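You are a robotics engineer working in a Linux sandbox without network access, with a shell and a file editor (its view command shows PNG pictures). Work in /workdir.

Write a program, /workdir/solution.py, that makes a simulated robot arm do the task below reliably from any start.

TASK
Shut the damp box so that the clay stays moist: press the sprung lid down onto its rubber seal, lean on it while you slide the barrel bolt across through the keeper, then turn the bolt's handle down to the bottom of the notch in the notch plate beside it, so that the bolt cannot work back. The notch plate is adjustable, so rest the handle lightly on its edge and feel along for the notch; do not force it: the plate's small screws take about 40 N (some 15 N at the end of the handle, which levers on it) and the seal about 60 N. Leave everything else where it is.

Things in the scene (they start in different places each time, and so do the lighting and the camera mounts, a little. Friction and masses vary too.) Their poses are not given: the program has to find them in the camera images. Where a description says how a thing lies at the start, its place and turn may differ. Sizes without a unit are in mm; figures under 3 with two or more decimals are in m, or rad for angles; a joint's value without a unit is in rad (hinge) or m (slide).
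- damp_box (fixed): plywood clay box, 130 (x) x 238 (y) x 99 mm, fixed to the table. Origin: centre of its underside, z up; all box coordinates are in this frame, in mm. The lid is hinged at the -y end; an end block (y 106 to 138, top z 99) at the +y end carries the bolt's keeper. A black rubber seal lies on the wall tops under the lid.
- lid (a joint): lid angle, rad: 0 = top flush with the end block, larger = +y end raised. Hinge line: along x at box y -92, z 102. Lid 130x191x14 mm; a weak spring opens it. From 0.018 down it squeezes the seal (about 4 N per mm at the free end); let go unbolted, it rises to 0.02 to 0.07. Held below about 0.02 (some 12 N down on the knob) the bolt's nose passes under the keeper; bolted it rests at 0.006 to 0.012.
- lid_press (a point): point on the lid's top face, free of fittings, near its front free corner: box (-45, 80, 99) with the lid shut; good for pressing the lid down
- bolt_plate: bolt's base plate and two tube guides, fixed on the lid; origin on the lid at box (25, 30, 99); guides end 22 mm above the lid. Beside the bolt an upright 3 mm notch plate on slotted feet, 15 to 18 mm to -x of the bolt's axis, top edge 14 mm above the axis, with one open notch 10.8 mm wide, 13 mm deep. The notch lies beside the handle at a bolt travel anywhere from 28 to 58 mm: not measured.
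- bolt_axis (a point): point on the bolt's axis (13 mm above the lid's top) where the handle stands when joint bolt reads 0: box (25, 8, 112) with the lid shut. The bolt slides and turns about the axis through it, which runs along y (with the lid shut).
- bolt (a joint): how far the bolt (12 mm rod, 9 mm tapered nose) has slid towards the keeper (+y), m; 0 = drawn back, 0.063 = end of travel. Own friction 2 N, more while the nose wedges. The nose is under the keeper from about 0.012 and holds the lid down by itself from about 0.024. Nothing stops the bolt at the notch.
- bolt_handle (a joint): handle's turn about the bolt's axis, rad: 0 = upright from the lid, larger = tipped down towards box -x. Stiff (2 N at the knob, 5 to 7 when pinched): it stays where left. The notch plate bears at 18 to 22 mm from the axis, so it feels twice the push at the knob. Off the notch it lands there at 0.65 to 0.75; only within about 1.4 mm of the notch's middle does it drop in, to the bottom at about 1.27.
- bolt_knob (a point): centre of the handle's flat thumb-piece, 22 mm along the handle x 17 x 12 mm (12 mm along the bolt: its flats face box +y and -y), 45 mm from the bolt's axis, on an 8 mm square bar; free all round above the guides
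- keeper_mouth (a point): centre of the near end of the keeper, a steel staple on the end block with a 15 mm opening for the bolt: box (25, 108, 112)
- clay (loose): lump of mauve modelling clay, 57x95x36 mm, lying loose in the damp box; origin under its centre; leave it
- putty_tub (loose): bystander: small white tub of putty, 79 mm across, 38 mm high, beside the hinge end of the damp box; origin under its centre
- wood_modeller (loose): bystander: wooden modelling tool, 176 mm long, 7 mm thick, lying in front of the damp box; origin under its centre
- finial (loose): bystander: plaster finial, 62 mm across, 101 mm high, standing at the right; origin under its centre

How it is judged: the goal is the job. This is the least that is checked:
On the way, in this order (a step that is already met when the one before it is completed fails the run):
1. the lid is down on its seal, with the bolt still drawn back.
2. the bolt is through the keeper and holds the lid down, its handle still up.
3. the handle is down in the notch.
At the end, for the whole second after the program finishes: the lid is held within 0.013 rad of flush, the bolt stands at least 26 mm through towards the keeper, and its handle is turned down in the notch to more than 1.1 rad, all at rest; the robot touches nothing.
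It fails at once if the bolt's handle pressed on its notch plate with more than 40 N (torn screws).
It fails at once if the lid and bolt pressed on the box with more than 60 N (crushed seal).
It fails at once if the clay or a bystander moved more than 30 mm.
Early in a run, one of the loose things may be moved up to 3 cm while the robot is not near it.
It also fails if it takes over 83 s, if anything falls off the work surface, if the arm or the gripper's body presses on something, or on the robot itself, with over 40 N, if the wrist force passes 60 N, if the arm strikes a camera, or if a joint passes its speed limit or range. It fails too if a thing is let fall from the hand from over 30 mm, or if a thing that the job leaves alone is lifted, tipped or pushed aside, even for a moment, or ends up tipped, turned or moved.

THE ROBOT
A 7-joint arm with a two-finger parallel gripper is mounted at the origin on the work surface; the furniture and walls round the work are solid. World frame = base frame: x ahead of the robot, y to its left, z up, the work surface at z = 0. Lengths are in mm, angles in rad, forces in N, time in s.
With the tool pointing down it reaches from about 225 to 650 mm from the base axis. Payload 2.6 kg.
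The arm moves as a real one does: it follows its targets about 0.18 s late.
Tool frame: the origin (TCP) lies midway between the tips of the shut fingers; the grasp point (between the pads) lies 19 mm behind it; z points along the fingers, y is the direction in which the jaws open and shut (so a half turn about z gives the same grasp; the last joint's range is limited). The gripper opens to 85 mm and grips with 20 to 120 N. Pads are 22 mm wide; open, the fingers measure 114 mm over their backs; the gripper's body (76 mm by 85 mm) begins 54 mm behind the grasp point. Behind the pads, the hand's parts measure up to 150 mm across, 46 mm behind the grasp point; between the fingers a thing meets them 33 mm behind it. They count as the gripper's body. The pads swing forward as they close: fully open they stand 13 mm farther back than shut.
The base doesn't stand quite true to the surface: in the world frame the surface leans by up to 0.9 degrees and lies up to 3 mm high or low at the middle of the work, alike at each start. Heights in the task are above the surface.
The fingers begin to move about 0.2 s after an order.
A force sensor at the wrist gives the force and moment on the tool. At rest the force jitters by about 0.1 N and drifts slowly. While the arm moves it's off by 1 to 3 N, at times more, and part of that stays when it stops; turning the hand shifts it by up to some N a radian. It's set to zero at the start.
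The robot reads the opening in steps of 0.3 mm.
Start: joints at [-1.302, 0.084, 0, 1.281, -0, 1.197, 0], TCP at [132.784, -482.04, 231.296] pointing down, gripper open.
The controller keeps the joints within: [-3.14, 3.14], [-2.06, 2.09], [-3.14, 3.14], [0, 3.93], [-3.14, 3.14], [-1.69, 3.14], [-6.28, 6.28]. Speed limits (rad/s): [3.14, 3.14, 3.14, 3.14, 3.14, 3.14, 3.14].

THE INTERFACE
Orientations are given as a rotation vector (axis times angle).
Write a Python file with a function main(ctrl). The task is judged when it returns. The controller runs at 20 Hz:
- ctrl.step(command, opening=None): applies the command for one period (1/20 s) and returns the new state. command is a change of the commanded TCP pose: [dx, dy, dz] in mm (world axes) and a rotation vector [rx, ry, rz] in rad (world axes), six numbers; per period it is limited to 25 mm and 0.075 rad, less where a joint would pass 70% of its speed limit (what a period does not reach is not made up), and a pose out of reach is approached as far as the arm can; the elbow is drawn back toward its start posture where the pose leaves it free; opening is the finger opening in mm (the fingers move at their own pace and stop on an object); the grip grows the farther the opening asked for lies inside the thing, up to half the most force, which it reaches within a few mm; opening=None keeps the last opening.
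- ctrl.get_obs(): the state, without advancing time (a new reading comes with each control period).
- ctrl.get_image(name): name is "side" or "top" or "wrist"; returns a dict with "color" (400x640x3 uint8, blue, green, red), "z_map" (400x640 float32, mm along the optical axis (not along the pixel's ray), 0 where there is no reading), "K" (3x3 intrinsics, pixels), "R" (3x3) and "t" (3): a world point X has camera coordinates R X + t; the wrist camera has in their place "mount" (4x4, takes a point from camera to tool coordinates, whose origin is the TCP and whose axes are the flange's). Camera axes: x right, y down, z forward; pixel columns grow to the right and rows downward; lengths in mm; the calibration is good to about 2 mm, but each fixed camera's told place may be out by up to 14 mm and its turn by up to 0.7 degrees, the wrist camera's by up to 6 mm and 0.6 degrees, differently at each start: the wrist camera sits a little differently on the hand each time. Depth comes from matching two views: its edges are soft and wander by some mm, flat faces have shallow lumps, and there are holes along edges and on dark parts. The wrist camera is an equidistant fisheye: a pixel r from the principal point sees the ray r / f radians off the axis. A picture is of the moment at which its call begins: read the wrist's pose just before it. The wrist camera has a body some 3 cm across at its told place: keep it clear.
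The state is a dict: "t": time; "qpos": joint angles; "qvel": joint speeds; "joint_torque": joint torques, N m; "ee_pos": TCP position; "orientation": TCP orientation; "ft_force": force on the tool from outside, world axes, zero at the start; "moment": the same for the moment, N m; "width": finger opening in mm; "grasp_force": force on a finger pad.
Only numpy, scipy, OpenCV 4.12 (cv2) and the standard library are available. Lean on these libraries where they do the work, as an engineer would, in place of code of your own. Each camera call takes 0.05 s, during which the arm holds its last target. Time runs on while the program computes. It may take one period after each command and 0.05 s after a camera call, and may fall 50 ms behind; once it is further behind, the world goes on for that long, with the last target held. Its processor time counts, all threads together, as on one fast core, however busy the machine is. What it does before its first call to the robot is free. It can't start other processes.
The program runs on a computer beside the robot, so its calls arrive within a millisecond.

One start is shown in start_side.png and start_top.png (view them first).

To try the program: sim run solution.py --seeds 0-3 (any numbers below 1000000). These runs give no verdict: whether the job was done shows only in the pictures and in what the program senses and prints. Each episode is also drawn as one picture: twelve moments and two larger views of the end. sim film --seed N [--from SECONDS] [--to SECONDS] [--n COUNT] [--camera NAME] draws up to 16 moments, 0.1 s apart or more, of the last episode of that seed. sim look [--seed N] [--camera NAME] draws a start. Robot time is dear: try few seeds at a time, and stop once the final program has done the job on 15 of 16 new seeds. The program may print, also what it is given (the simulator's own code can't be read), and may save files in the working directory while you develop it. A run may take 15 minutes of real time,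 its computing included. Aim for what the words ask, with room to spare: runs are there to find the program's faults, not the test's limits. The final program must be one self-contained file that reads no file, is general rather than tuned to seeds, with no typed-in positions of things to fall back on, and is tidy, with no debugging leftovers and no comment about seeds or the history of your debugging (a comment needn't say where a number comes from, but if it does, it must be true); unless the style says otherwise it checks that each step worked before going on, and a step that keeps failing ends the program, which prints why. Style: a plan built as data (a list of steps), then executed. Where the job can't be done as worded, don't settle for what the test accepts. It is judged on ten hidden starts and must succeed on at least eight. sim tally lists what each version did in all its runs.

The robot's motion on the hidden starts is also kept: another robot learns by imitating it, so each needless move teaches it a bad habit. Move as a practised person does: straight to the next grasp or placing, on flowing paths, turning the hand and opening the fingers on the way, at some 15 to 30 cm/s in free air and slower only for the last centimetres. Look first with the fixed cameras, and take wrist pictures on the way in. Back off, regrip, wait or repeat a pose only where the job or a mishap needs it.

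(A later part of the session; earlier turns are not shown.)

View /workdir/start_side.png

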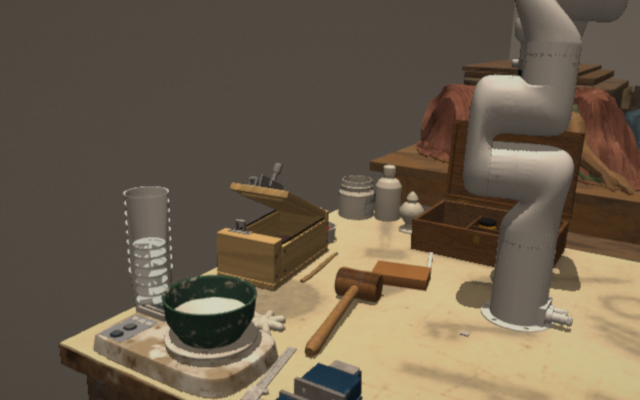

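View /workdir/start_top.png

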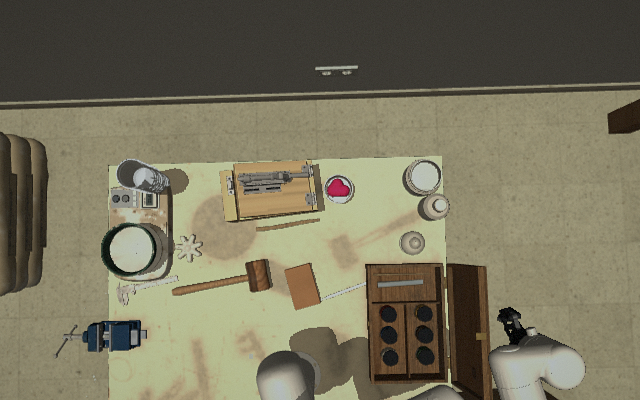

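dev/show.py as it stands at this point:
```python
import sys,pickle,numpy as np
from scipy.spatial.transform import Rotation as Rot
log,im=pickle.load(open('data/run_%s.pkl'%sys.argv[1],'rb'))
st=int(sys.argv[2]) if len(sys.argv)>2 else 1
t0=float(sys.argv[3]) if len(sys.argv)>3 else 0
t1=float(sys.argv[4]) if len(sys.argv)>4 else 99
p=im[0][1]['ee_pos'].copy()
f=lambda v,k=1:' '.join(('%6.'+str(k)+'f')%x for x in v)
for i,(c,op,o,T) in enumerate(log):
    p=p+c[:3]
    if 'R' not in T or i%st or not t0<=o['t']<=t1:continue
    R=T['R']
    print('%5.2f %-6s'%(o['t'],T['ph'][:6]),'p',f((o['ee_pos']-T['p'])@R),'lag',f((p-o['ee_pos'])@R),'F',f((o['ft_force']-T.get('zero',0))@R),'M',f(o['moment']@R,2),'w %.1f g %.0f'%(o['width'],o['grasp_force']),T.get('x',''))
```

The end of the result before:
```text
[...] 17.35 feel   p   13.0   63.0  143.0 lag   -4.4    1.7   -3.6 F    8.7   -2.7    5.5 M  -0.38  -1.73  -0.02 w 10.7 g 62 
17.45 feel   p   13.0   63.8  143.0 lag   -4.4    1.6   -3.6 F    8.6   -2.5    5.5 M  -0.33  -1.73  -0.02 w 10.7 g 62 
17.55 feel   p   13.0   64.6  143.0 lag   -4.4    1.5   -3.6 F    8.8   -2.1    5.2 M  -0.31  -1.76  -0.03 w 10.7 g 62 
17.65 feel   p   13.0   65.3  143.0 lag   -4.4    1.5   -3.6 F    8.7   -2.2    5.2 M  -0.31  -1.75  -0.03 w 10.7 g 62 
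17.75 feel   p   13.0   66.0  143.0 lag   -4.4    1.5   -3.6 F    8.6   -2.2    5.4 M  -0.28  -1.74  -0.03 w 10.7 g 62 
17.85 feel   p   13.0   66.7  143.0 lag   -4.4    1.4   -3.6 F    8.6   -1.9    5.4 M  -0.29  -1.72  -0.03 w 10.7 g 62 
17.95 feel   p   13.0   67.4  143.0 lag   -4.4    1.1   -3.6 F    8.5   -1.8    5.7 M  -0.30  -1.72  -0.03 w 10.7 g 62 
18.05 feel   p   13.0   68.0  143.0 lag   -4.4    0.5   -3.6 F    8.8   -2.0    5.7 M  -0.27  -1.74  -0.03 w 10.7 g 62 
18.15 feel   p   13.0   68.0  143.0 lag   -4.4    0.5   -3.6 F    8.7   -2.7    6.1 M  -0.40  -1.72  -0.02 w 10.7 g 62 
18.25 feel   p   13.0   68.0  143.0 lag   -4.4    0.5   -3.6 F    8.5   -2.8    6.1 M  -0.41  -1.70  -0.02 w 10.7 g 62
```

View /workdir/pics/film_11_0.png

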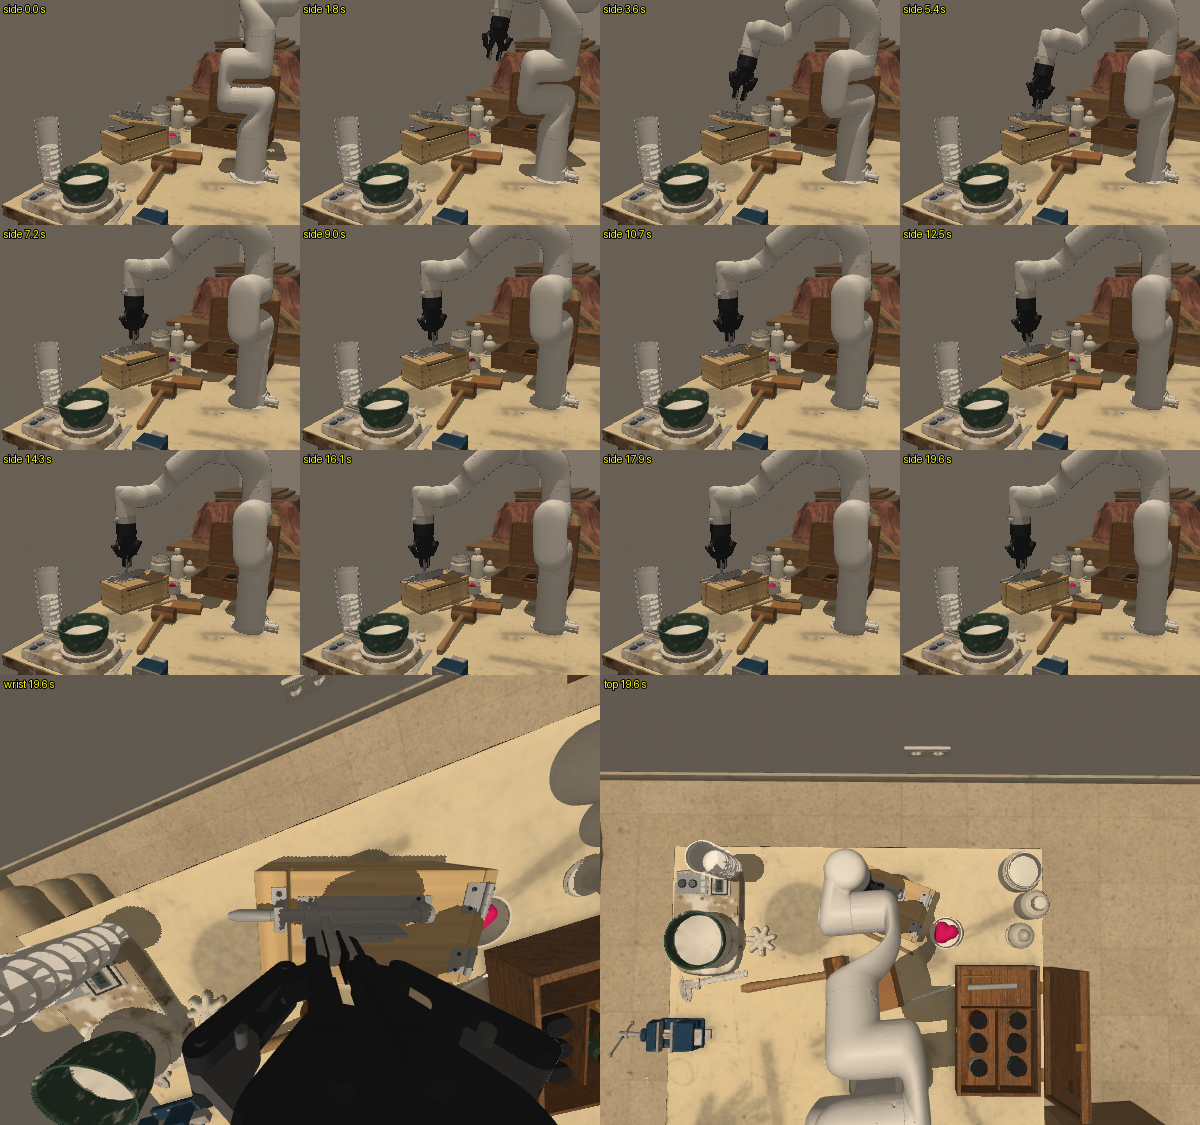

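```bash
cd /workdir; cat > dev/comp.py <<'E'
import sys,pickle,numpy as np
np.set_printoptions(precision=3,suppress=True)
for k in sys.argv[1:]:
    log,im=pickle.load(open('data/run_%s.pkl'%k,'rb'))
    cmd=im[0][1]['ee_pos']+np.cumsum([l[0][:3] for l in log],axis=0)
    P=np.array([l[2]['ee_pos'] for l in log]);F=np.array([l[2]['ft_force']-l[3].get('zero',0) for l in log])
    I=np.array([i for i,l in enumerate(log) if 'zero' in l[3]])
    V=np.gradient(cmd,axis=0)
    lagged=(cmd[I-3]+cmd[I-2])/2
    C=np.linalg.lstsq(F[I],P[I]-lagged,rcond=None)[0].T
    print(k,C,(P[I]-lagged-F[I]@C.T).std(0))
E
python3 dev/comp.py 19420 18995; python3 dev/show.py 18995 6 3.8 15
```

```text
19420 [[ 0.366  0.013  0.24 ]
 [ 0.031  0.42  -0.008]
 [ 0.211 -0.052  0.308]] [0.152 0.273 0.241]
18995 [[ 0.351 -0.005  0.224]
 [ 0.009  0.487 -0.022]
 [ 0.216 -0.076  0.315]] [0.129 0.419 0.365]
 4.05 close  p   18.7  -23.6  186.3 lag    0.2    0.2   -0.5 F    0.3    1.6    0.1 M  -0.22  -0.01   0.02 w 34.0 g 0 
 4.35 close  p   18.8  -23.4  185.9 lag    0.0    0.0   -0.0 F    0.0    0.1    0.2 M  -0.21  -0.02   0.01 w 28.2 g 0 
 4.65 close  p   18.9  -23.7  185.9 lag   -0.0    0.3   -0.0 F   -0.3   -0.9    0.5 M  -0.41   0.07   0.03 w 10.7 g 62 
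 4.95 lid    p   18.9  -23.7  185.9 lag   -0.0    0.5   -0.1 F   -0.3   -0.8    0.5 M  -0.40   0.08   0.02 w 10.7 g 62 
 5.25 lid    p   18.9  -21.5  184.0 lag    0.0    5.4   -4.5 F   -3.0   -1.6    3.1 M  -0.09   0.47   0.25 w 10.7 g 62 
 5.55 lid    p   18.6  -12.0  174.7 lag    0.2    6.9   -7.6 F   -2.6   -1.8    5.0 M   0.00   0.54   0.25 w 10.7 g 62 
 5.85 lid    p   18.4   -1.6  161.5 lag    0.4    4.9   -7.2 F   -3.6   -1.6    4.2 M  -0.06   0.66   0.21 w 10.7 g 62 
 6.15 press  p   18.2    4.4  151.5 lag    0.6    1.5   -2.0 F   -3.6   -1.5    3.3 M  -0.16   0.67   0.16 w 10.7 g 62 
 6.45 press  p   18.2    5.7  149.2 lag    0.7    0.7   -0.6 F   -4.0   -1.2    3.2 M  -0.04   0.76   0.16 w 10.7 g 62 
 6.75 press  p   18.2    6.1  148.3 lag    0.7    0.6   -0.5 F   -4.0   -1.0    3.4 M  -0.02   0.77   0.15 w 10.7 g 62 
 7.05 press  p   18.2    6.5  147.4 lag    0.7    0.6   -0.5 F   -3.9   -1.0    3.2 M   0.00   0.79   0.15 w 10.7 g 62 
 7.35 press  p   18.2    6.9  146.5 lag    0.7    0.6   -0.5 F   -4.5   -1.2    3.5 M   0.00   0.80   0.15 w 10.7 g 62 
 7.65 press  p   18.1    7.4  145.6 lag    0.7    0.6   -0.5 F   -4.3   -1.1    3.4 M   0.02   0.81   0.14 w 10.7 g 62 
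 7.95 press  p   18.1    7.8  144.7 lag    0.7    0.6   -0.5 F   -4.1   -0.9    3.6 M   0.05   0.84   0.13 w 10.7 g 62 
 8.25 press  p   18.2    8.1  143.9 lag    0.7    0.6   -0.7 F   -5.1   -1.1    5.0 M   0.03   0.97   0.14 w 10.7 g 62 
 8.55 press  p   18.3    8.4  143.5 lag    0.6    0.7   -1.2 F   -6.6   -1.3    7.9 M   0.08   1.27   0.13 w 10.7 g 63 
 8.85 press  p   18.4    8.9  143.2 lag    0.5    0.5   -1.7 F   -8.1   -1.5   10.5 M   0.16   1.58   0.11 w 10.7 g 63 
 9.15 press  p   18.5    9.3  142.8 lag    0.4    0.4   -2.3 F   -9.5   -1.4   13.5 M   0.27   1.87   0.10 w 10.7 g 63 
 9.45 press  p   18.6    9.8  142.4 lag    0.3    0.3   -2.8 F  -11.2   -1.3   16.1 M   0.37   2.18   0.07 w 10.7 g 64 
 9.75 press  p   18.7   10.3  142.1 lag    0.2    0.1   -3.3 F  -12.5   -1.2   19.1 M   0.43   2.47   0.05 w 10.7 g 64 
10.05 press  p   19.1   10.5  142.0 lag   -0.2   -0.1   -3.1 F  -10.9   -0.8   17.8 M   0.35   2.10  -0.04 w 10.7 g 65 
10.35 slide  p   19.1   10.5  142.0 lag   -0.2    1.0   -3.2 F  -10.9   -1.4   17.9 M   0.28   2.12  -0.04 w 10.7 g 65 
10.65 slide  p   19.1   14.3  141.9 lag   -0.3    4.6   -3.5 F  -11.3   -1.5   18.7 M   0.25   2.23  -0.05 w 10.7 g 65 
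10.95 slide  p   19.1   23.3  141.7 lag   -0.3    5.5   -3.7 F  -11.9   -1.1   20.2 M   0.21   2.36  -0.06 w 10.7 g 65 
11.25 slide  p   19.1   32.7  141.4 lag   -0.2    3.5   -3.8 F  -12.3   -1.2   20.6 M   0.18   2.45  -0.08 w 10.7 g 65 
11.55 slide  p   19.1   37.4  141.3 lag   -0.3   -0.1   -3.7 F  -12.3   -1.2   20.7 M   0.20   2.44  -0.07 w 10.7 g 65 
11.85 ease   p   19.1   37.7  141.3 lag   -0.2   -0.6   -3.0 F  -11.6   -1.1   19.2 M   0.22   2.33  -0.07 w 10.7 g 65 
12.15 ease   p   19.0   37.4  141.7 lag   -0.2   -0.7   -2.1 F   -8.4   -0.1   14.1 M   0.31   1.78  -0.04 w 10.7 g 64 
12.45 ease   p   18.9   37.2  142.2 lag   -0.0   -0.7   -1.6 F   -6.7    0.5   11.4 M   0.33   1.47  -0.02 w 10.7 g 64 
12.75 turn   p   18.8   37.0  142.6 lag   -0.8   -0.7   -1.4 F   -5.6    0.9    9.0 M   0.37   1.22  -0.04 w 10.7 g 63 
13.05 turn   p   17.3   36.9  142.8 lag   -4.7   -0.6   -2.6 F    4.8    1.7    3.1 M   0.48  -0.92   0.01 w 10.7 g 62 
13.35 turn   p   15.3   36.9  142.6 lag   -5.2   -0.6   -3.3 F   14.8    2.2   -1.4 M   0.55  -2.89   0.23 w 10.7 g 62 
13.65 feel   p   15.1   36.9  142.6 lag   -4.9   -0.3   -3.2 F   15.9    2.4   -1.8 M   0.59  -3.12   0.23 w 10.7 g 62 
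13.95 feel   p   14.6   37.1  142.5 lag   -4.2    1.6   -3.1 F   11.4   -1.6    1.5 M  -0.12  -2.30   0.19 w 10.7 g 62 
14.25 feel   p   14.7   38.0  142.5 lag   -4.2    2.7   -3.1 F   10.2   -3.8    2.8 M  -0.51  -2.11   0.21 w 10.7 g 62 
14.55 feel   p   14.7   40.1  142.5 lag   -4.2    2.8   -3.1 F    9.6   -3.7    2.8 M  -0.51  -2.05   0.20 w 10.7 g 62 
14.85 feel   p   14.7   42.2  142.5 lag   -4.2    2.8   -3.2 F    9.5   -3.8    3.3 M  -0.52  -2.02   0.22 w 10.7 g 62
```

```bash
cd /workdir; cat > solution.py <<'E'
"""Shut the damp box: press the lid down, shoot the bolt, turn its handle into the notch.

The whole job is done in one pinch on the flats of the bolt's thumb-piece.  The top camera
finds the box, one wrist picture on the way in finds the bolt, and the rest goes by feel.
Lengths are in mm, angles in rad, forces in N (on the tool), time in s.
"""
from dataclasses import dataclass, field
from typing import Callable

import cv2
import numpy as np
from scipy import ndimage
from scipy.interpolate import BSpline
from scipy.spatial.transform import Rotation

DT = 0.05
X, Y, Z = np.eye(3)

# The box, in its own frame with the lid shut.
BOX_SIZE = np.array([130.0, 238.0])
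BOX_MIDDLE = np.array([0.0, 19.0, 0.0])
HINGE = np.array([0.0, -92.0, 102.0])
LID_TOP = 99.0
AXIS = np.array([25.0, 8.0, 112.0])
HANDLE = 45.0                   # bolt axis to the middle of the thumb-piece
HANDLE_END = 56.0
KNOB_THICKNESS = 12.0
PLATE_OFFSET, PLATE_TOP = -16.5, 14.0   # notch plate, from the bolt axis
NOTCH_TRAVEL = (28.0, 58.0)
FEEL_TRAVEL = (25.0, 61.0)      # the bolt holds the lid and is short of its end stop
PAST_EDGE = 0.9                 # the handle gets beyond this turn only in the notch

# The robot.
HAND_DOWN = Rotation.from_rotvec(np.pi * X)     # jaws along the bolt, camera on the far side
KNOB_IN_HAND = np.array([1.0, 0.0, -13.0])      # the fingertips then clear plate and lid
PAD_HALF_WIDTH = 11.0
CLEAR_OPENING = 34.0
GIVE = np.array([[0.36, 0.0, 0.22],             # mm the TCP yields per N with the arm reaching
                 [0.0, 0.45, 0.0],              # ahead, fitted to contact trials
                 [0.22, 0.0, 0.31]])
FORCE_GAIN = 0.16               # share of a force error taken out per period
FORCE_LIMIT = 35.0


class Failure(Exception):
    """A step did not do what it should."""


def require(condition, why):
    if not condition:
        raise Failure(why)


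def ease(u):
    u = np.clip(u, 0.0, 1.0)
    return u * u * (3 - 2 * u)


def eased(start, end, duration):
    """Values, one a period, that run smoothly from start to end."""
    count = max(int(np.ceil(duration / DT)), 1)
    return start + (end - start) * ease(np.arange(1, count + 1) / count)


# ---------------------------------------------------------------- geometry

@dataclass
class Frame:
    rot: Rotation
    pos: np.ndarray

    def world(self, points):
        return points @ self.rot.as_matrix().T + self.pos

    def local(self, points):
        return (points - self.pos) @ self.rot.as_matrix()

    def turned(self, rotvec, about):
        """This frame turned about one of its own points."""
        rot = self.rot * Rotation.from_rotvec(rotvec)
        return Frame(rot, self.world(about) - rot.apply(about))

    def shifted(self, offset):
        return Frame(self.rot, self.world(offset))


def outward(turn):
    """Direction along the handle, in the lid's frame."""
    return np.array([-np.sin(turn), 0.0, np.cos(turn)])


def downward(turn):
    """Direction in which the thumb-piece moves as the handle goes down."""
    return np.array([-np.cos(turn), 0.0, -np.sin(turn)])


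def knob_at(travel, turn):
    return AXIS + travel * Y + HANDLE * outward(turn)


# ---------------------------------------------------------------- vision

def depth_pixels(image):
    """Normalised image coordinates and depth of the pixels that have a reading."""
    K, depth = image["K"], image["z_map"]
    v, u = np.nonzero(depth)
    return (u - K[0, 2]) / K[0, 0], (v - K[1, 2]) / K[1, 1], depth[v, u]


def densest(values, width):
    """Mean of the values in the fullest window of the given width."""
    require(len(values) >= 20, "too few depth readings")
    values = np.sort(values)
    ends = np.searchsorted(values, values + width)
    best = np.argmax(ends - np.arange(len(values)))
    return values[best:ends[best]].mean()


def rough_lid(image):
    """The lid's frame from the top camera: the raised, sloping patch of the box's size."""
    a, b, z = depth_pixels(image)
    points = (np.c_[a * z, b * z, z] - image["t"]) @ image["R"]
    reach = np.hypot(points[:, 0], points[:, 1])
    raised = (points[:, 2] > 75) & (points[:, 2] < 240) & (reach > 225) & (reach < 720)
    seen = image["z_map"] > 0
    mask = np.zeros(seen.shape, np.uint8)
    mask[seen] = raised
    for operation in (cv2.MORPH_CLOSE, cv2.MORPH_OPEN):
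        mask = cv2.morphologyEx(mask, operation, np.ones((5, 5), np.uint8))
    count, labels = cv2.connectedComponents(mask)
    points, labels = points[raised], labels[seen][raised]
    candidates = []
    for label in range(1, count):
        patch = points[labels == label]
        if len(patch) > 500:
            rect = cv2.minAreaRect(patch[:, :2].astype(np.float32))
            candidates.append((np.abs(np.sort(rect[1]) - BOX_SIZE).sum(), rect, patch))
    require(candidates, "nothing as tall as the box is in view")
    misfit, (centre, size, degrees), patch = min(candidates, key=lambda c: c[0])
    require(misfit < 70, "nothing of the box's size is in view")

    heading = np.radians(degrees) + (np.pi / 2 if size[1] > size[0] else 0.0)
    along = np.array([np.cos(heading), np.sin(heading)])
    station = (patch[:, :2] - centre) @ along
    middle = abs(station) < 60
    slope = np.polyfit(station[middle], patch[middle, 2], 1)[0]
    along *= np.sign(slope)
    rot = Rotation.from_rotvec(np.arctan2(-along[0], along[1]) * Z)
    box = Frame(rot, np.r_[centre, 0.0] - rot.apply(BOX_MIDDLE))
    return box.turned(np.arctan(abs(slope)) * X, HINGE)


def wrist_cloud(image):
    """Near points in the middle of the fisheye picture, in tool coordinates."""
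    a, b, z = depth_pixels(image)
    off_axis = np.maximum(np.hypot(a, b), 1e-6)
    keep = (off_axis < 0.75) & (z < 420)
    a, b, z, off_axis = a[keep], b[keep], z[keep], off_axis[keep]
    stretch = z * np.tan(off_axis) / off_axis
    mount = image["mount"]
    return np.c_[a * stretch, b * stretch, z] @ mount[:3, :3].T + mount[:3, 3]


def mount_error(cloud, opening):
    """How far the cloud is displaced across the tool, judged by where it shows the pads."""
    x, y, z = cloud.T
    pads = cloud[(z > -33) & (z < -14) & (abs(x) < 20) & (abs(y) < opening / 2 + 14)]
    flank = densest(pads[:, 0], 1.5)
    face = densest(pads[(pads[:, 1] > 0) & (pads[:, 0] < flank - 3), 1], 1.5)
    return np.array([flank - PAD_HALF_WIDTH, face - opening / 2, 0.0])


def fit_face(points, lid):
    """The lid's frame laid onto the plane of its top face."""
    p = lid.local(points)
    p = p[(abs(p[:, 0]) < 52) & (abs(p[:, 1]) < 70) & (p[:, 2] > LID_TOP - 35)][::3]
    design = np.c_[p[:, :2], np.ones(len(p))]
    height = p[:, 2] - densest(p[:, 2], 6.0)
    for band in (8.0, 4.0, 2.5, 1.5, 1.5):
        on = abs(height) < band
        plane = np.linalg.lstsq(design[on], p[on, 2], rcond=None)[0]
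        height = p[:, 2] - design @ plane
    require(on.mean() > 0.3, "the lid's face is not in the wrist picture")
    tilt = np.arctan([plane[1], -plane[0], 0.0])
    return lid.shifted((plane[2] - LID_TOP) * Z).turned(tilt, LID_TOP * Z)


def fit_rod(points, lid):
    """The lid's frame moved within its plane until the bolt's axis runs along the rod."""
    p = lid.local(points)
    x, y, _ = p[(abs(p[:, 2] - AXIS[2] - 4) < 3) & (abs(p[:, 1]) < 70) & (abs(p[:, 0]) < 70)].T
    lines = [(slope, densest(x - slope * y, 9.0)) for slope in np.linspace(-0.15, 0.15, 11)]
    line = max(lines, key=lambda line: np.count_nonzero(abs(x - np.polyval(line, y)) < 4.5))
    for _ in range(3):
        on = abs(x - np.polyval(line, y)) < 7
        line = np.polyfit(y[on], x[on], 1)
    require(np.ptp(y[on]) > 80, "the bolt's rod is not in the wrist picture")
    return lid.shifted((line[1] - AXIS[0]) * X).turned(-np.arctan(line[0]) * Z, AXIS[0] * X)


def fit_handle(points, lid):
    """The lid's frame moved along the bolt to the standing handle, and the handle's turn."""
    p = lid.local(points) - AXIS
    p = p[(abs(p[:, 0]) < 35) & (abs(p[:, 1]) < 40) & (abs(p[:, 2] - HANDLE_END + 2) < 5)]
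    require(len(p) >= 30, "the bolt's handle is not in the wrist picture")
    end = np.median(p, axis=0)
    end = p[np.linalg.norm(p - end, axis=1) < 11].mean(axis=0)
    return lid.shifted(end[1] * Y), np.arctan2(-end[0], end[2])


def guess_notch(points, lid):
    """Bolt travel at which the notch plate's top edge shows a gap: where to feel first."""
    p = lid.local(points) - AXIS
    edge = p[(abs(p[:, 0] - PLATE_OFFSET) < 4) & (abs(p[:, 2] - PLATE_TOP + 2) < 4), 1]
    counts, bins = np.histogram(edge, np.arange(10.0, 76.0, 0.5))
    density = ndimage.gaussian_filter1d(counts.astype(float), 8)
    travel = (bins[:-1] + bins[1:]) / 2
    possible = (travel > FEEL_TRAVEL[0]) & (travel < FEEL_TRAVEL[1])
    return travel[possible][np.argmin(density[possible])]


# ---------------------------------------------------------------- motion

class Arm:
    """The commanded pose, the latest readings and moves through free air."""

    def __init__(self, ctrl):
        self.ctrl = ctrl
        self.obs = ctrl.get_obs()
        self.pos, self.rot = self.tool.pos, self.tool.rot
        self.opening = None
        self.force_zero = np.zeros(3)

    @property
    def tool(self):
        return Frame(Rotation.from_rotvec(self.obs["orientation"]), np.array(self.obs["ee_pos"]))

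    @property
    def force(self):
        return self.obs["ft_force"] - self.force_zero

    def send(self, pos, rot):
        change = np.r_[pos - self.pos, (rot * self.rot.inv()).as_rotvec()]
        self.obs = self.ctrl.step(change, self.opening)
        self.pos, self.rot = pos, rot

    def hold(self):
        self.send(self.pos, self.rot)

    def glide(self, via, rot, speed, enter=0.0, leave=0.0, ramp=0.4):
        """Follow a rounded path to the last of the via points, turning the hand on the way."""
        points = np.vstack([self.pos, via])
        degree = min(2, len(points) - 1)
        knots = np.r_[[0] * degree, np.linspace(0, 1, len(points) - degree + 1), [1] * degree]
        path = BSpline(knots, points, degree)(np.linspace(0, 1, 200))
        arc = np.r_[0, np.cumsum(np.linalg.norm(np.diff(path, axis=0), axis=1))]
        duration = max((arc[-1] + ramp * (speed - (enter + leave) / 2)) / speed, ramp)
        t = np.arange(DT / 2, duration, DT)
        speeds = np.minimum(enter + (speed - enter) * ease(t / ramp),
                            leave + (speed - leave) * ease((duration - t) / ramp))
        start, turn = self.rot, (rot * self.rot.inv()).as_rotvec()
        for u in np.cumsum(speeds) / speeds.sum():
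            pos = np.array([np.interp(u * arc[-1], arc, column) for column in path.T])
            self.send(pos, Rotation.from_rotvec(ease(u) * turn) * start)
            require(np.linalg.norm(self.force) < 15, "the hand ran into something")

    def wrist_points(self):
        """What the wrist camera sees beyond the fingers, in the world frame."""
        self.obs = self.ctrl.get_obs()
        cloud = wrist_cloud(self.ctrl.get_image("wrist"))
        return self.tool.world(cloud[cloud[:, 2] > 10] - mount_error(cloud, self.obs["width"]))


class Job:
    """What is known of the box, and the motion of the thumb-piece while it is pinched."""

    def __init__(self, ctrl):
        self.arm = Arm(ctrl)
        self.box = None             # the box's frame
        self.lid_angle = 0.0        # the three joints, as commanded
        self.travel = 0.0
        self.turn = 0.0
        self.trim = np.zeros(3)     # what force control has added to the command
        self.axis = AXIS            # the bolt's axis as the hand finds it, box frame
        self.notch = None           # travel at which the notch was seen
        self.stiffness = 0.0        # push that just turns the pinched handle

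    @property
    def lid(self):
        return self.box.turned(self.lid_angle * X, HINGE)

    def set_lid(self, lid):
        self.lid_angle = np.arcsin(lid.rot.apply(Y)[2])
        self.box = lid.turned(-self.lid_angle * X, HINGE)

    def grasp_pose(self):
        lid = self.lid
        rot = lid.rot * HAND_DOWN
        return lid.world(knob_at(self.travel, self.turn)) - rot.apply(KNOB_IN_HAND), rot

    def felt_force(self):
        return self.lid.rot.inv().apply(self.arm.force)

    def felt_knob(self):
        return self.box.local(self.arm.tool.world(KNOB_IN_HAND))

    def felt_travel(self):
        return self.felt_knob()[1] - AXIS[1]

    def felt_turn(self):
        x, _, z = self.felt_knob() - self.axis
        return np.arctan2(-x, z)

    def felt_push(self):
        """How hard the hand pushes the handle down about the bolt."""
        return -self.felt_force() @ downward(self.felt_turn())

    def move(self, *holds):
        """One period's motion; each (lid direction, force) in holds is force-controlled."""
        force = self.felt_force()
        require(np.linalg.norm(force) < FORCE_LIMIT, "the force on the hand is too great")
        require(self.arm.obs["width"] > KNOB_THICKNESS - 4, "the thumb-piece slipped out")
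        error = sum(direction * (force @ direction - wanted) for direction, wanted in holds)
        self.trim += FORCE_GAIN * GIVE @ self.lid.rot.apply(error)
        pos, rot = self.grasp_pose()
        self.arm.send(pos + self.trim, rot)


# ---------------------------------------------------------------- steps

def find_box(job):
    job.set_lid(rough_lid(job.arm.ctrl.get_image("top")))


def fly_in(job, height, standoff, speed, leave):
    """Rise clear of the clutter, cross the table and come down along the handle."""
    arm = job.arm
    grasp, rot = job.grasp_pose()
    normal = job.lid.rot.apply(Z)
    above_start = np.r_[arm.pos[:2], height]
    above_box = grasp + normal * (height - grasp[2]) / normal[2]
    arm.opening = CLEAR_OPENING
    arm.glide([above_start - 50 * Z, above_start, above_box, grasp + standoff * normal],
              rot, speed, leave=leave)


def find_bolt(job):
    points = job.arm.wrist_points()
    points = points[np.linalg.norm(job.lid.local(points) - AXIS, axis=1) < 140]
    lid, job.turn = fit_handle(points, fit_rod(points, fit_face(points, job.lid)))
    job.notch = guess_notch(points, lid)
    job.set_lid(lid)


def pinch(job, speed, enter):
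    arm = job.arm
    grasp, rot = job.grasp_pose()
    arm.glide([grasp + 30 * job.lid.rot.apply(Z), grasp], rot, speed, enter=enter)
    arm.opening = KNOB_THICKNESS - 6
    readings = []
    for _ in range(4):          # the fingers have not begun to close yet
        arm.hold()
        readings.append(arm.obs["ft_force"])
    arm.force_zero = np.mean(readings[1:], axis=0)
    for _ in range(15):
        arm.hold()
        if arm.obs["grasp_force"] > 40:
            break
    require(arm.obs["grasp_force"] > 40 and abs(arm.obs["width"] - KNOB_THICKNESS) < 3,
            "the fingers did not close on the thumb-piece's flats")


def swing_lid(job, angle, rate):
    for job.lid_angle in eased(job.lid_angle, angle, 0.3 + (job.lid_angle - angle) / rate):
        job.move((X, 0.0))
        if job.felt_force()[2] > 14:
            break


def press_lid(job, lean):
    for _ in range(60):
        job.move((X, 0.0), (Z, lean))
        if job.felt_force()[2] > lean - 3:
            break
    require(job.felt_force()[2] > lean - 3, "the lid did not meet its seal")
    gap = job.felt_knob()[2] - knob_at(0.0, job.turn)[2]
    require(gap < 5, f"the lid stopped {gap:.0f} mm short of shut")


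def slide_bolt(job, lean, lead, speed):
    """Lean on the lid and slide the bolt through the keeper, to just beside the notch."""
    goal = job.notch - lead
    if goal < NOTCH_TRAVEL[0]:
        goal = max(job.notch + lead, NOTCH_TRAVEL[0])
    for job.travel in eased(job.travel, goal, 0.3 + (goal - job.travel) / speed):
        job.move((X, 0.0), (Z, lean))
        require(job.felt_force()[1] > -18, "the bolt does not pass the keeper")


def ease_off(job, opening):
    """Give the lid's load to the bolt and loosen the pinch so that the handle can pivot."""
    pressed = job.felt_knob()[2]
    for period in range(20):
        job.move((X, 0.0), (Z, -2.0))
        if job.felt_force()[2] < 8:
            job.arm.opening = opening
        if job.felt_force()[2] < 3:
            break
    require(job.felt_travel() > FEEL_TRAVEL[0], "the bolt is not through the keeper")
    require(job.felt_knob()[2] - pressed < 5, "the bolt does not hold the lid down")
    job.axis = job.felt_knob() - HANDLE * outward(job.turn)


def rest_handle(job, touch, rate, creep):
    """Turn the handle down until it bears on the plate's edge."""
    pushes = []
    for period in range(150):
        turn = job.felt_turn()
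        if turn > PAST_EDGE:
            return
        if turn < 0.52:
            pushes.append(job.felt_push())
            job.stiffness = np.median(pushes[-5:])
            require(job.felt_push() < 14, "the handle will not turn")
        elif job.felt_push() > job.stiffness + touch:
            return
        job.turn += DT * ease((period + 1) / 4) * np.interp(turn, [0.4, 0.55], [rate, creep])
        job.move((outward(turn), 0.0))
    raise Failure("the handle did not reach the notch plate")


def feel_for_notch(job, bearing, speed, reach):
    """Draw the handle along the edge, near the seen gap first, until it drops."""
    way = 1.0 if job.notch > job.travel else -1.0
    ends = job.notch + way * reach * np.array([1, -1, 10, -10])
    turns = []
    for end in np.clip(ends, *FEEL_TRAVEL):
        way = np.sign(end - job.felt_travel())
        while way * (end - job.felt_travel()) > 0:
            turn = job.felt_turn()
            turns.append(turn)
            if turn > PAST_EDGE or (len(turns) > 6 and turn > np.median(turns[-15:]) + 0.035):
                return
            if -way * job.felt_force()[1] > 14:
                break
            job.travel += way * speed * DT
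            job.move((outward(turn), 0.0), (downward(turn), -job.stiffness - bearing))
    raise Failure("the handle found no notch")


def seat_handle(job, touch, rate, creep):
    """Turn the handle to the notch's bottom, letting the notch guide it along the bolt."""
    for period in range(100):
        turn = job.felt_turn()
        excess = job.felt_push() - job.stiffness
        if turn > 1.12 and excess > touch:
            return
        job.turn += DT * np.interp(turn, [1.0, 1.15], [rate, creep]) * np.clip((6 - excess) / 4, -0.3, 1)
        job.move((outward(turn), 0.0), (Y, 0.0))
    raise Failure(f"the handle stuck at {job.felt_turn():.2f} rad")


def let_go(job, rise, speed):
    arm = job.arm
    arm.opening = CLEAR_OPENING
    for _ in range(4):          # unload the arm before the fingers open
        job.move((X, 0.0), (Y, 0.0), (Z, 0.0))
    for _ in range(10):
        arm.hold()
        if arm.obs["width"] > KNOB_THICKNESS + 6:
            break
    require(arm.obs["width"] > KNOB_THICKNESS + 6, "the fingers did not open")
    arm.glide([arm.pos + rise * Z], arm.rot, speed)


@dataclass
class Step:
    name: str
    action: Callable
    settings: dict = field(default_factory=dict)
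    tries: int = 1


PLAN = [
    Step("find the box", find_box, tries=3),
    Step("fly to the bolt", fly_in, dict(height=345, standoff=50, speed=280, leave=90)),
    Step("find the bolt", find_bolt, tries=3),
    Step("pinch the thumb-piece", pinch, dict(speed=110, enter=90)),
    Step("swing the lid shut", swing_lid, dict(angle=0.015, rate=0.5)),
    Step("press the lid onto its seal", press_lid, dict(lean=20)),
    Step("slide the bolt through the keeper", slide_bolt, dict(lean=20, lead=4.5, speed=50)),
    Step("ease off", ease_off, dict(opening=10.5)),
    Step("rest the handle on the notch plate", rest_handle, dict(touch=2.0, rate=0.6, creep=0.2)),
    Step("feel for the notch", feel_for_notch, dict(bearing=4.0, speed=7, reach=5)),
    Step("seat the handle", seat_handle, dict(touch=3.0, rate=0.6, creep=0.2)),
    Step("let go", let_go, dict(rise=70, speed=180)),
]


def run(step, job):
    for tries_left in reversed(range(step.tries)):
        try:
            return step.action(job, **step.settings)
        except Failure:
            if not tries_left:
                raise


def main(ctrl):
    job = Job(ctrl)
    for step in PLAN:
        try:
            run(step, job)
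        except Failure as why:
            print(f"Stopped: could not {step.name}: {why}.")
            return
    print("The box is shut and bolted.")
E
cat > dev/hook.py <<'E'

_run=run
def run(step,job):
    TAG['ph']=step.action.__name__
    job.arm.ctrl.job=job
    try: _run(step,job)
    finally:
        n=step.action.__name__
        if n=='find_bolt':
            TAG.update(R=job.box.rot.as_matrix(),p=job.box.pos)
            print('box',job.box.pos.round(1),job.box.rot.as_euler('xyz').round(3),'lid %.3f turn %.3f notch %.1f'%(job.lid_angle,job.turn,job.notch))
        if n=='pinch':TAG['zero']=job.arm.force_zero
        if 'zero' in TAG:
            print('%5.2f %-14s trav %.1f turn %.3f z %.1f push %.1f stiff %.1f g %.0f'%(job.arm.obs['t'],n,job.felt_travel(),job.felt_turn(),job.felt_knob()[2],job.felt_push(),job.stiffness,job.arm.obs['grasp_force']),job.felt_force().round(1))
        if n=='let_go':
            for _ in range(4):job.arm.hold()
            job.arm.ctrl.get_obs();job.arm.ctrl.get_image('wrist')
_move=Job.move
def _mv(s,*h):
    TAG['x']='th %.3f push %.1f rad %.1f'%(s.felt_turn(),s.felt_push(),s.felt_force()@outward(s.felt_turn()))
    _move(s,*h)
Job.move=_mv
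E
cat solution.py dev/hook.py dev/rec.py > dev/t.py; sim run dev/t.py --seeds 0-1
```

```text
seed 0: ran (14.75 s)
  peaks (forces smoothed over 0.04 s; joint_speed as a share of its limit): {'wrist_N': 19.91, 'joint_speed': 0.25}
  printed:
    box [440.4 -17.2   3.7] [ 0.     0.01  -0.347] lid 0.311 turn 0.175 notch 46.2
     4.00 pinch          trav -21.7 turn 0.107 z 184.4 push -1.3 stiff 0.0 g 61 [-1.4 -0.1  1. ]
     4.90 swing_lid      trav -3.1 turn 0.163 z 161.6 push 1.4 stiff 0.0 g 62 [ 0.5 -2.3  5.5]
     5.55 press_lid      trav -0.8 turn 0.200 z 156.5 push 3.8 stiff 0.0 g 64 [ 0.3  1.3 17.7]
     6.70 slide_bolt     trav 36.7 turn 0.205 z 155.8 push 6.0 stiff 0.0 g 64 [ 2.4 -1.6 17.7]
     7.15 ease_off       trav 39.5 turn 0.175 z 156.7 push 1.3 stiff 0.0 g 62 [ 0.9 -1.9  2.2]
     9.95 rest_handle    trav 43.0 turn 0.903 z 141.8 push 11.8 stiff 13.3 g 61 [ 3.  -1.9 12.6]
     9.95 feel_for_notch trav 43.0 turn 0.903 z 141.8 push 11.8 stiff 13.3 g 61 [ 3.  -1.9 12.6]
    12.10 seat_handle    trav 43.5 turn 1.554 z 113.2 push 16.4 stiff 13.3 g 68 [-3.7 -1.  16.4]
    13.20 let_go         trav 43.1 turn 0.711 z 174.8 push 0.4 stiff 13.3 g 0 [-0.1  0.   0.7]
    The box is shut and bolted.
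    key 19420
seed 1: ran (9.7 s)
  peaks (forces smoothed over 0.04 s; joint_speed as a share of its limit): {'wrist_N': 18.85, 'joint_speed': 0.25}
  printed:
    box [481.2  -1.8   4.7] [ 0.    -0.006 -0.132] lid 0.490 turn 0.112 notch 54.8
     4.00 pinch          trav -37.9 turn 0.059 z 197.4 push -0.8 stiff 0.0 g 62 [-0.8  0.1  0.4]
     5.30 swing_lid      trav -2.6 turn 0.124 z 160.9 push 0.0 stiff 0.0 g 62 [-0.5 -1.2  4.3]
     6.05 press_lid      trav -0.5 turn 0.165 z 155.9 push 3.8 stiff 0.0 g 64 [ 1.   1.8 17.1]
     7.40 slide_bolt     trav 46.0 turn 0.178 z 155.0 push 4.6 stiff 0.0 g 64 [ 1.5 -1.4 17.9]
     7.95 ease_off       trav 48.6 turn 0.112 z 156.2 push 0.1 stiff 0.0 g 62 [-0.1 -1.1  2.3]
     8.40 rest_handle    trav 48.5 turn 0.168 z 156.0 push 14.1 stiff 10.7 g 55 [14.9 -0.3 -3.7]
    Stopped: could not rest the handle on the notch plate: the handle will not turn.
    key 18995
seed 0 drawn, picture: /workdir/pics/film_13_0.png
seed 1 drawn, picture: /workdir/pics/film_13_1.png
2 run
```

```bash
cd /workdir; python3 dev/show.py 19420 3 6.5 13 | cut -c1-170; cat > dev/e2.py <<'E'
def gripmap(job):
    a=job.arm
    for op in list(np.arange(9,14.1,.5))+list(np.arange(13.5,9,-.5)):
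        a.opening=op;g=[]
        for _ in range(9):a.hold();g.append(int(a.obs['grasp_force']))
        print(op,g,a.obs['width'])
PLAN=PLAN[:4]+[Step('g',gripmap)]
E
cat solution.py dev/e2.py > dev/t2.py; sim run dev/t2.py --seeds 2
```

View /workdir/pics/film_13_0.png

```text
 6.60 slide_ p   15.1   41.7  142.9 lag   -4.3    4.7   -5.7 F    1.7   -2.4   17.3 M  -0.75  -0.43  -0.03 w 10.7 g 64 th 0.205 push 4.9 rad 16.6
 6.75 ease_o p   15.1   46.1  142.8 lag   -3.5    1.4   -4.6 F    2.0   -1.9   17.7 M  -0.74  -0.44  -0.04 w 10.7 g 64 th 0.205 push 6.0 rad 16.8
 6.90 ease_o p   15.2   47.5  143.0 lag   -1.5    0.5   -2.0 F    0.8   -2.1   12.2 M  -0.71  -0.36  -0.04 w 10.7 g 63 th 0.203 push 4.5 rad 13.6
 7.05 ease_o p   15.6   47.7  143.5 lag   -0.6    0.7   -0.6 F    1.0   -2.3    5.3 M  -0.68  -0.27  -0.03 w 10.7 g 62 th 0.193 push 2.2 rad 7.0
 7.20 rest_h p   15.8   47.8  143.7 lag   -0.4    0.8   -0.1 F    0.9   -1.9    1.0 M  -0.65  -0.23  -0.02 w 10.7 g 62 th 0.175 push 1.3 rad 2.0
 7.35 rest_h p   15.8   47.8  143.8 lag   -3.5    0.8   -0.8 F    4.1   -1.7   -1.3 M  -0.64  -0.73  -0.03 w 10.7 g 56 th 0.171 push 1.7 rad -0.7
 7.50 rest_h p   14.8   47.7  143.6 lag   -6.7    0.7   -2.3 F   12.3   -1.2   -5.2 M  -0.56  -2.34  -0.02 w 10.7 g 56 th 0.186 push 8.3 rad -5.8
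 7.65 rest_h p   12.3   47.7  143.1 lag   -8.2    0.6   -4.0 F   11.8   -1.2    0.6 M  -0.60  -2.26  -0.03 w 10.7 g 57 th 0.229 push 8.4 rad -3.1
 7.80 rest_h p    9.1   47.7  142.3 lag   -8.7    0.5   -5.3 F   10.2   -1.6    4.1 M  -0.70  -2.13  -0.05 w 10.7 g 57 th 0.302 push 13.9 rad -2.6
 7.95 rest_h p    5.7   47.8  141.0 lag   -8.7    0.5   -6.1 F   10.3   -2.8    8.4 M  -0.88  -2.18  -0.05 w 10.7 g 58 th 0.382 push 10.5 rad 4.1
 8.10 rest_h p    2.5   47.9  139.6 lag   -8.2    0.6   -6.4 F    9.0   -3.0   11.4 M  -0.93  -1.99  -0.03 w 10.7 g 59 th 0.455 push 9.6 rad 5.1
 8.25 rest_h p    0.3   48.3  138.6 lag   -7.7    0.4   -6.3 F    6.4   -3.2   10.1 M  -0.83  -1.50  -0.07 w 10.7 g 59 th 0.527 push 13.5 rad 6.1
 8.40 rest_h p   -1.5   48.7  137.6 lag   -6.9    0.2   -5.8 F    9.6   -3.3   11.4 M  -0.93  -2.09  -0.05 w 10.7 g 59 th 0.580 push 13.3 rad 6.2
 8.55 rest_h p   -2.8   48.9  136.9 lag   -6.6    0.3   -5.8 F    7.2   -2.3   11.0 M  -0.73  -1.62  -0.03 w 10.7 g 59 th 0.602 push 14.4 rad 3.7
 8.70 rest_h p   -3.9   49.1  136.3 lag   -6.6    0.2   -5.8 F    8.7   -3.1   12.4 M  -0.85  -2.00  -0.05 w 10.7 g 59 th 0.625 push 14.8 rad 3.4
 8.85 rest_h p   -5.2   49.3  135.5 lag   -6.3    0.1   -5.8 F    7.4   -3.0   12.6 M  -0.85  -1.81  -0.03 w 10.7 g 60 th 0.654 push 12.3 rad 4.0
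 9.00 rest_h p   -5.6   49.6  135.2 lag   -6.9    0.0   -6.3 F    5.5   -2.7   10.2 M  -0.67  -1.37  -0.14 w 10.7 g 59 th 0.679 push 14.6 rad 4.4
 9.15 rest_h p   -7.6   49.8  133.8 lag   -6.0   -0.0   -5.7 F    6.1   -2.8   13.3 M  -0.84  -1.48  -0.05 w 10.7 g 60 th 0.732 push 11.6 rad 6.4
 9.30 rest_h p   -8.5   50.1  133.2 lag   -6.2   -0.1   -5.9 F    6.4   -3.0   13.5 M  -0.88  -1.58  -0.04 w 10.7 g 60 th 0.757 push 13.1 rad 5.7
 9.45 rest_h p   -9.3   50.4  132.5 lag   -6.4   -0.2   -6.1 F    6.6   -3.0   13.9 M  -0.89  -1.62  -0.03 w 10.7 g 60 th 0.781 push 14.2 rad 5.6
 9.60 rest_h p  -10.3   50.8  131.8 lag   -6.4   -0.4   -6.3 F    3.5   -1.9   11.1 M  -0.62  -0.90  -0.07 w 10.7 g 60 th 0.806 push 14.5 rad 5.3
 9.75 rest_h p  -11.6   51.1  130.7 lag   -6.1   -0.5   -6.2 F    5.6   -1.8   13.1 M  -0.60  -1.50  -0.05 w 10.7 g 60 th 0.829 push 15.0 rad 5.2
 9.90 rest_h p  -13.0   51.3  129.3 lag   -5.7   -0.5   -5.9 F    3.5   -2.1   13.1 M  -0.71  -1.14  -0.04 w 10.7 g 61 th 0.868 push 12.3 rad 4.8
10.05 seat_h p  -14.6   51.3  127.8 lag   -6.0   -0.6   -7.2 F    2.6   -2.2   15.0 M  -0.70  -1.00  -0.03 w 10.7 g 61 th 0.917 push 11.6 rad 5.1
10.20 seat_h p  -16.6   51.6  125.3 lag   -6.1   -0.9   -8.5 F   -0.6   -1.9   16.2 M  -0.66  -0.51  -0.05 w 10.7 g 62 th 0.971 push 12.3 rad 8.3
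10.35 seat_h p  -19.0   51.7  121.7 lag   -5.7   -1.1   -8.4 F   -1.9   -1.7   16.3 M  -0.51  -0.26  -0.08 w 10.7 g 63 th 1.055 push 12.6 rad 8.6
10.50 seat_h p  -21.4   51.7  118.0 lag   -4.8   -1.1   -6.8 F   -2.1   -1.5   17.3 M  -0.48  -0.29  -0.07 w 10.7 g 64 th 1.151 push 13.1 rad 8.1
10.65 seat_h p  -22.9   51.7  115.4 lag   -4.4   -1.1   -5.8 F    0.1   -1.1   13.9 M  -0.45  -0.53  -0.05 w 10.7 g 64 th 1.221 push 14.7 rad 6.6
10.80 seat_h p  -23.9   51.7  113.7 lag   -4.3   -1.1   -5.7 F    1.0   -0.9   12.1 M  -0.37  -0.70   0.01 w 10.7 g 64 th 1.262 push 13.6 rad 4.2
10.95 seat_h p  -24.6   51.7  112.2 lag   -4.2   -1.2   -5.7 F    0.1   -1.3   14.6 M  -0.47  -0.54  -0.04 w 10.7 g 65 th 1.304 push 12.8 rad 2.5
11.10 seat_h p  -25.4   51.7  110.4 lag   -3.8   -1.1   -5.4 F    0.3   -0.9   13.2 M  -0.27  -0.60  -0.04 w 10.7 g 65 th 1.335 push 9.8 rad 1.2
11.25 seat_h p  -26.1   51.7  108.8 lag   -3.7   -1.1   -5.3 F    0.3    0.3   10.3 M  -0.13  -0.47  -0.02 w 10.7 g 65 th 1.372 push 12.8 rad 3.1
11.40 seat_h p  -26.7   51.8  107.2 lag   -3.5   -1.1   -5.2 F   -0.3   -1.2   11.2 M  -0.41  -0.35  -0.06 w 10.7 g 65 th 1.405 push 10.6 rad 2.4
11.55 seat_h p  -27.2   51.7  105.6 lag   -3.3   -1.2   -5.1 F   -0.9   -0.4   12.8 M  -0.33  -0.40  -0.02 w 10.7 g 66 th 1.437 push 11.2 rad 1.8
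11.70 seat_h p  -27.6   51.7  104.1 lag   -3.2   -1.2   -5.2 F   -1.0    0.1   11.6 M  -0.13  -0.30  -0.01 w 10.7 g 67 th 1.470 push 12.4 rad 1.8
11.85 seat_h p  -28.1   51.8  102.5 lag   -3.1   -1.2   -5.1 F    0.3   -0.9   10.1 M  -0.35  -0.47  -0.03 w 10.7 g 67 th 1.500 push 13.9 rad 2.8
12.00 seat_h p  -28.3   51.7  101.0 lag   -3.1   -1.3   -5.2 F   -1.0   -0.3   12.2 M  -0.28  -0.31  -0.02 w 10.7 g 68 th 1.528 push 15.1 rad 3.3
12.15 let_go p  -28.5   51.8   99.8 lag   -2.7   -1.3   -4.3 F   -1.4    0.1   12.8 M  -0.12  -0.20  -0.02 w 10.7 g 68 th 1.554 push 16.4 rad 4.0
12.30 let_go p  -28.6   51.9   99.4 lag   -1.6   -0.9   -2.0 F   -3.7   -0.9   13.2 M  -0.27   0.01  -0.03 w 10.7 g 68 th 1.572 push 15.6 rad 3.7
12.45 let_go p  -30.0   51.3   97.8 lag   -0.3   -0.3   -0.3 F   -0.3   -0.1    0.1 M  -0.07   0.06   0.02 w 31.4 g 0 th 1.572 push 15.6 rad 3.7
12.60 let_go p  -30.4   51.0   98.0 lag    0.0    0.0    6.1 F    0.2    0.3   -0.2 M  -0.05   0.06   0.02 w 34.0 g 0 th 1.572 push 15.6 rad 3.7
12.75 let_go p  -30.8   50.8  104.5 lag    0.3    0.2   20.0 F   -0.5   -0.4   -0.4 M  -0.06   0.07   0.03 w 34.0 g 0 th 1.572 push 15.6 rad 3.7
12.90 let_go p  -30.8   50.9  122.7 lag    0.0    0.1   27.5 F   -0.2   -0.0   -1.0 M  -0.06   0.05   0.02 w 34.0 g 0 th 1.572 push 15.6 rad 3.7
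seed 2: ran (14.45 s)
  peaks (forces smoothed over 0.04 s; joint_speed as a share of its limit): {'wrist_N': 1.76, 'joint_speed': 0.25}
  printed:
    9.0 [61, 61, 61, 61, 61, 61, 61, 61, 61] 10.692
    9.5 [61, 61, 61, 61, 61, 61, 61, 61, 61] 10.692
    10.0 [61, 61, 61, 61, 61, 61, 61, 61, 61] 10.692
    10.5 [61, 61, 61, 61, 56, 56, 56, 56, 56] 10.692
    11.0 [56, 56, 56, 56, 38, 37, 37, 37, 37] 11.016
    11.5 [37, 37, 37, 37, 19, 18, 18, 18, 18] 11.664000000000001
    12.0 [18, 18, 18, 18, 0, 0, 0, 0, 0] 11.988
    12.5 [0, 0, 0, 0, 0, 0, 0, 0, 0] 12.636000000000001
    13.0 [0, 0, 0, 0, 0, 0, 0, 0, 0] 12.96
    13.5 [0, 0, 0, 0, 0, 0, 0, 0, 0] 13.608
    14.0 [0, 0, 0, 0, 0, 0, 0, 0, 0] 13.932
    13.5 [0, 0, 0, 0, 0, 0, 0, 0, 0] 13.608
    13.0 [0, 0, 0, 0, 0, 0, 0, 0, 0] 12.96
    12.5 [0, 0, 0, 0, 0, 0, 0, 0, 0] 12.636000000000001
    12.0 [0, 0, 0, 0, 0, 0, 0, 0, 0] 11.988
    11.5 [0, 0, 0, 0, 11, 11, 11, 11, 11] 11.664000000000001
    11.0 [11, 11, 11, 11, 22, 22, 22, 22, 22] 11.340000000000002
    10.5 [22, 22, 22, 22, 34, 34, 34, 34, 34] 11.340000000000002
    10.0 [34, 34, 34, 34, 45, 45, 45, 45, 45] 11.016
    9.5 [45, 45, 45, 45, 56, 57, 57, 57, 57] 10.692
    The box is shut and bolted.
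seed 2 drawn, picture: /workdir/pics/film_14_2.png
1 run
```

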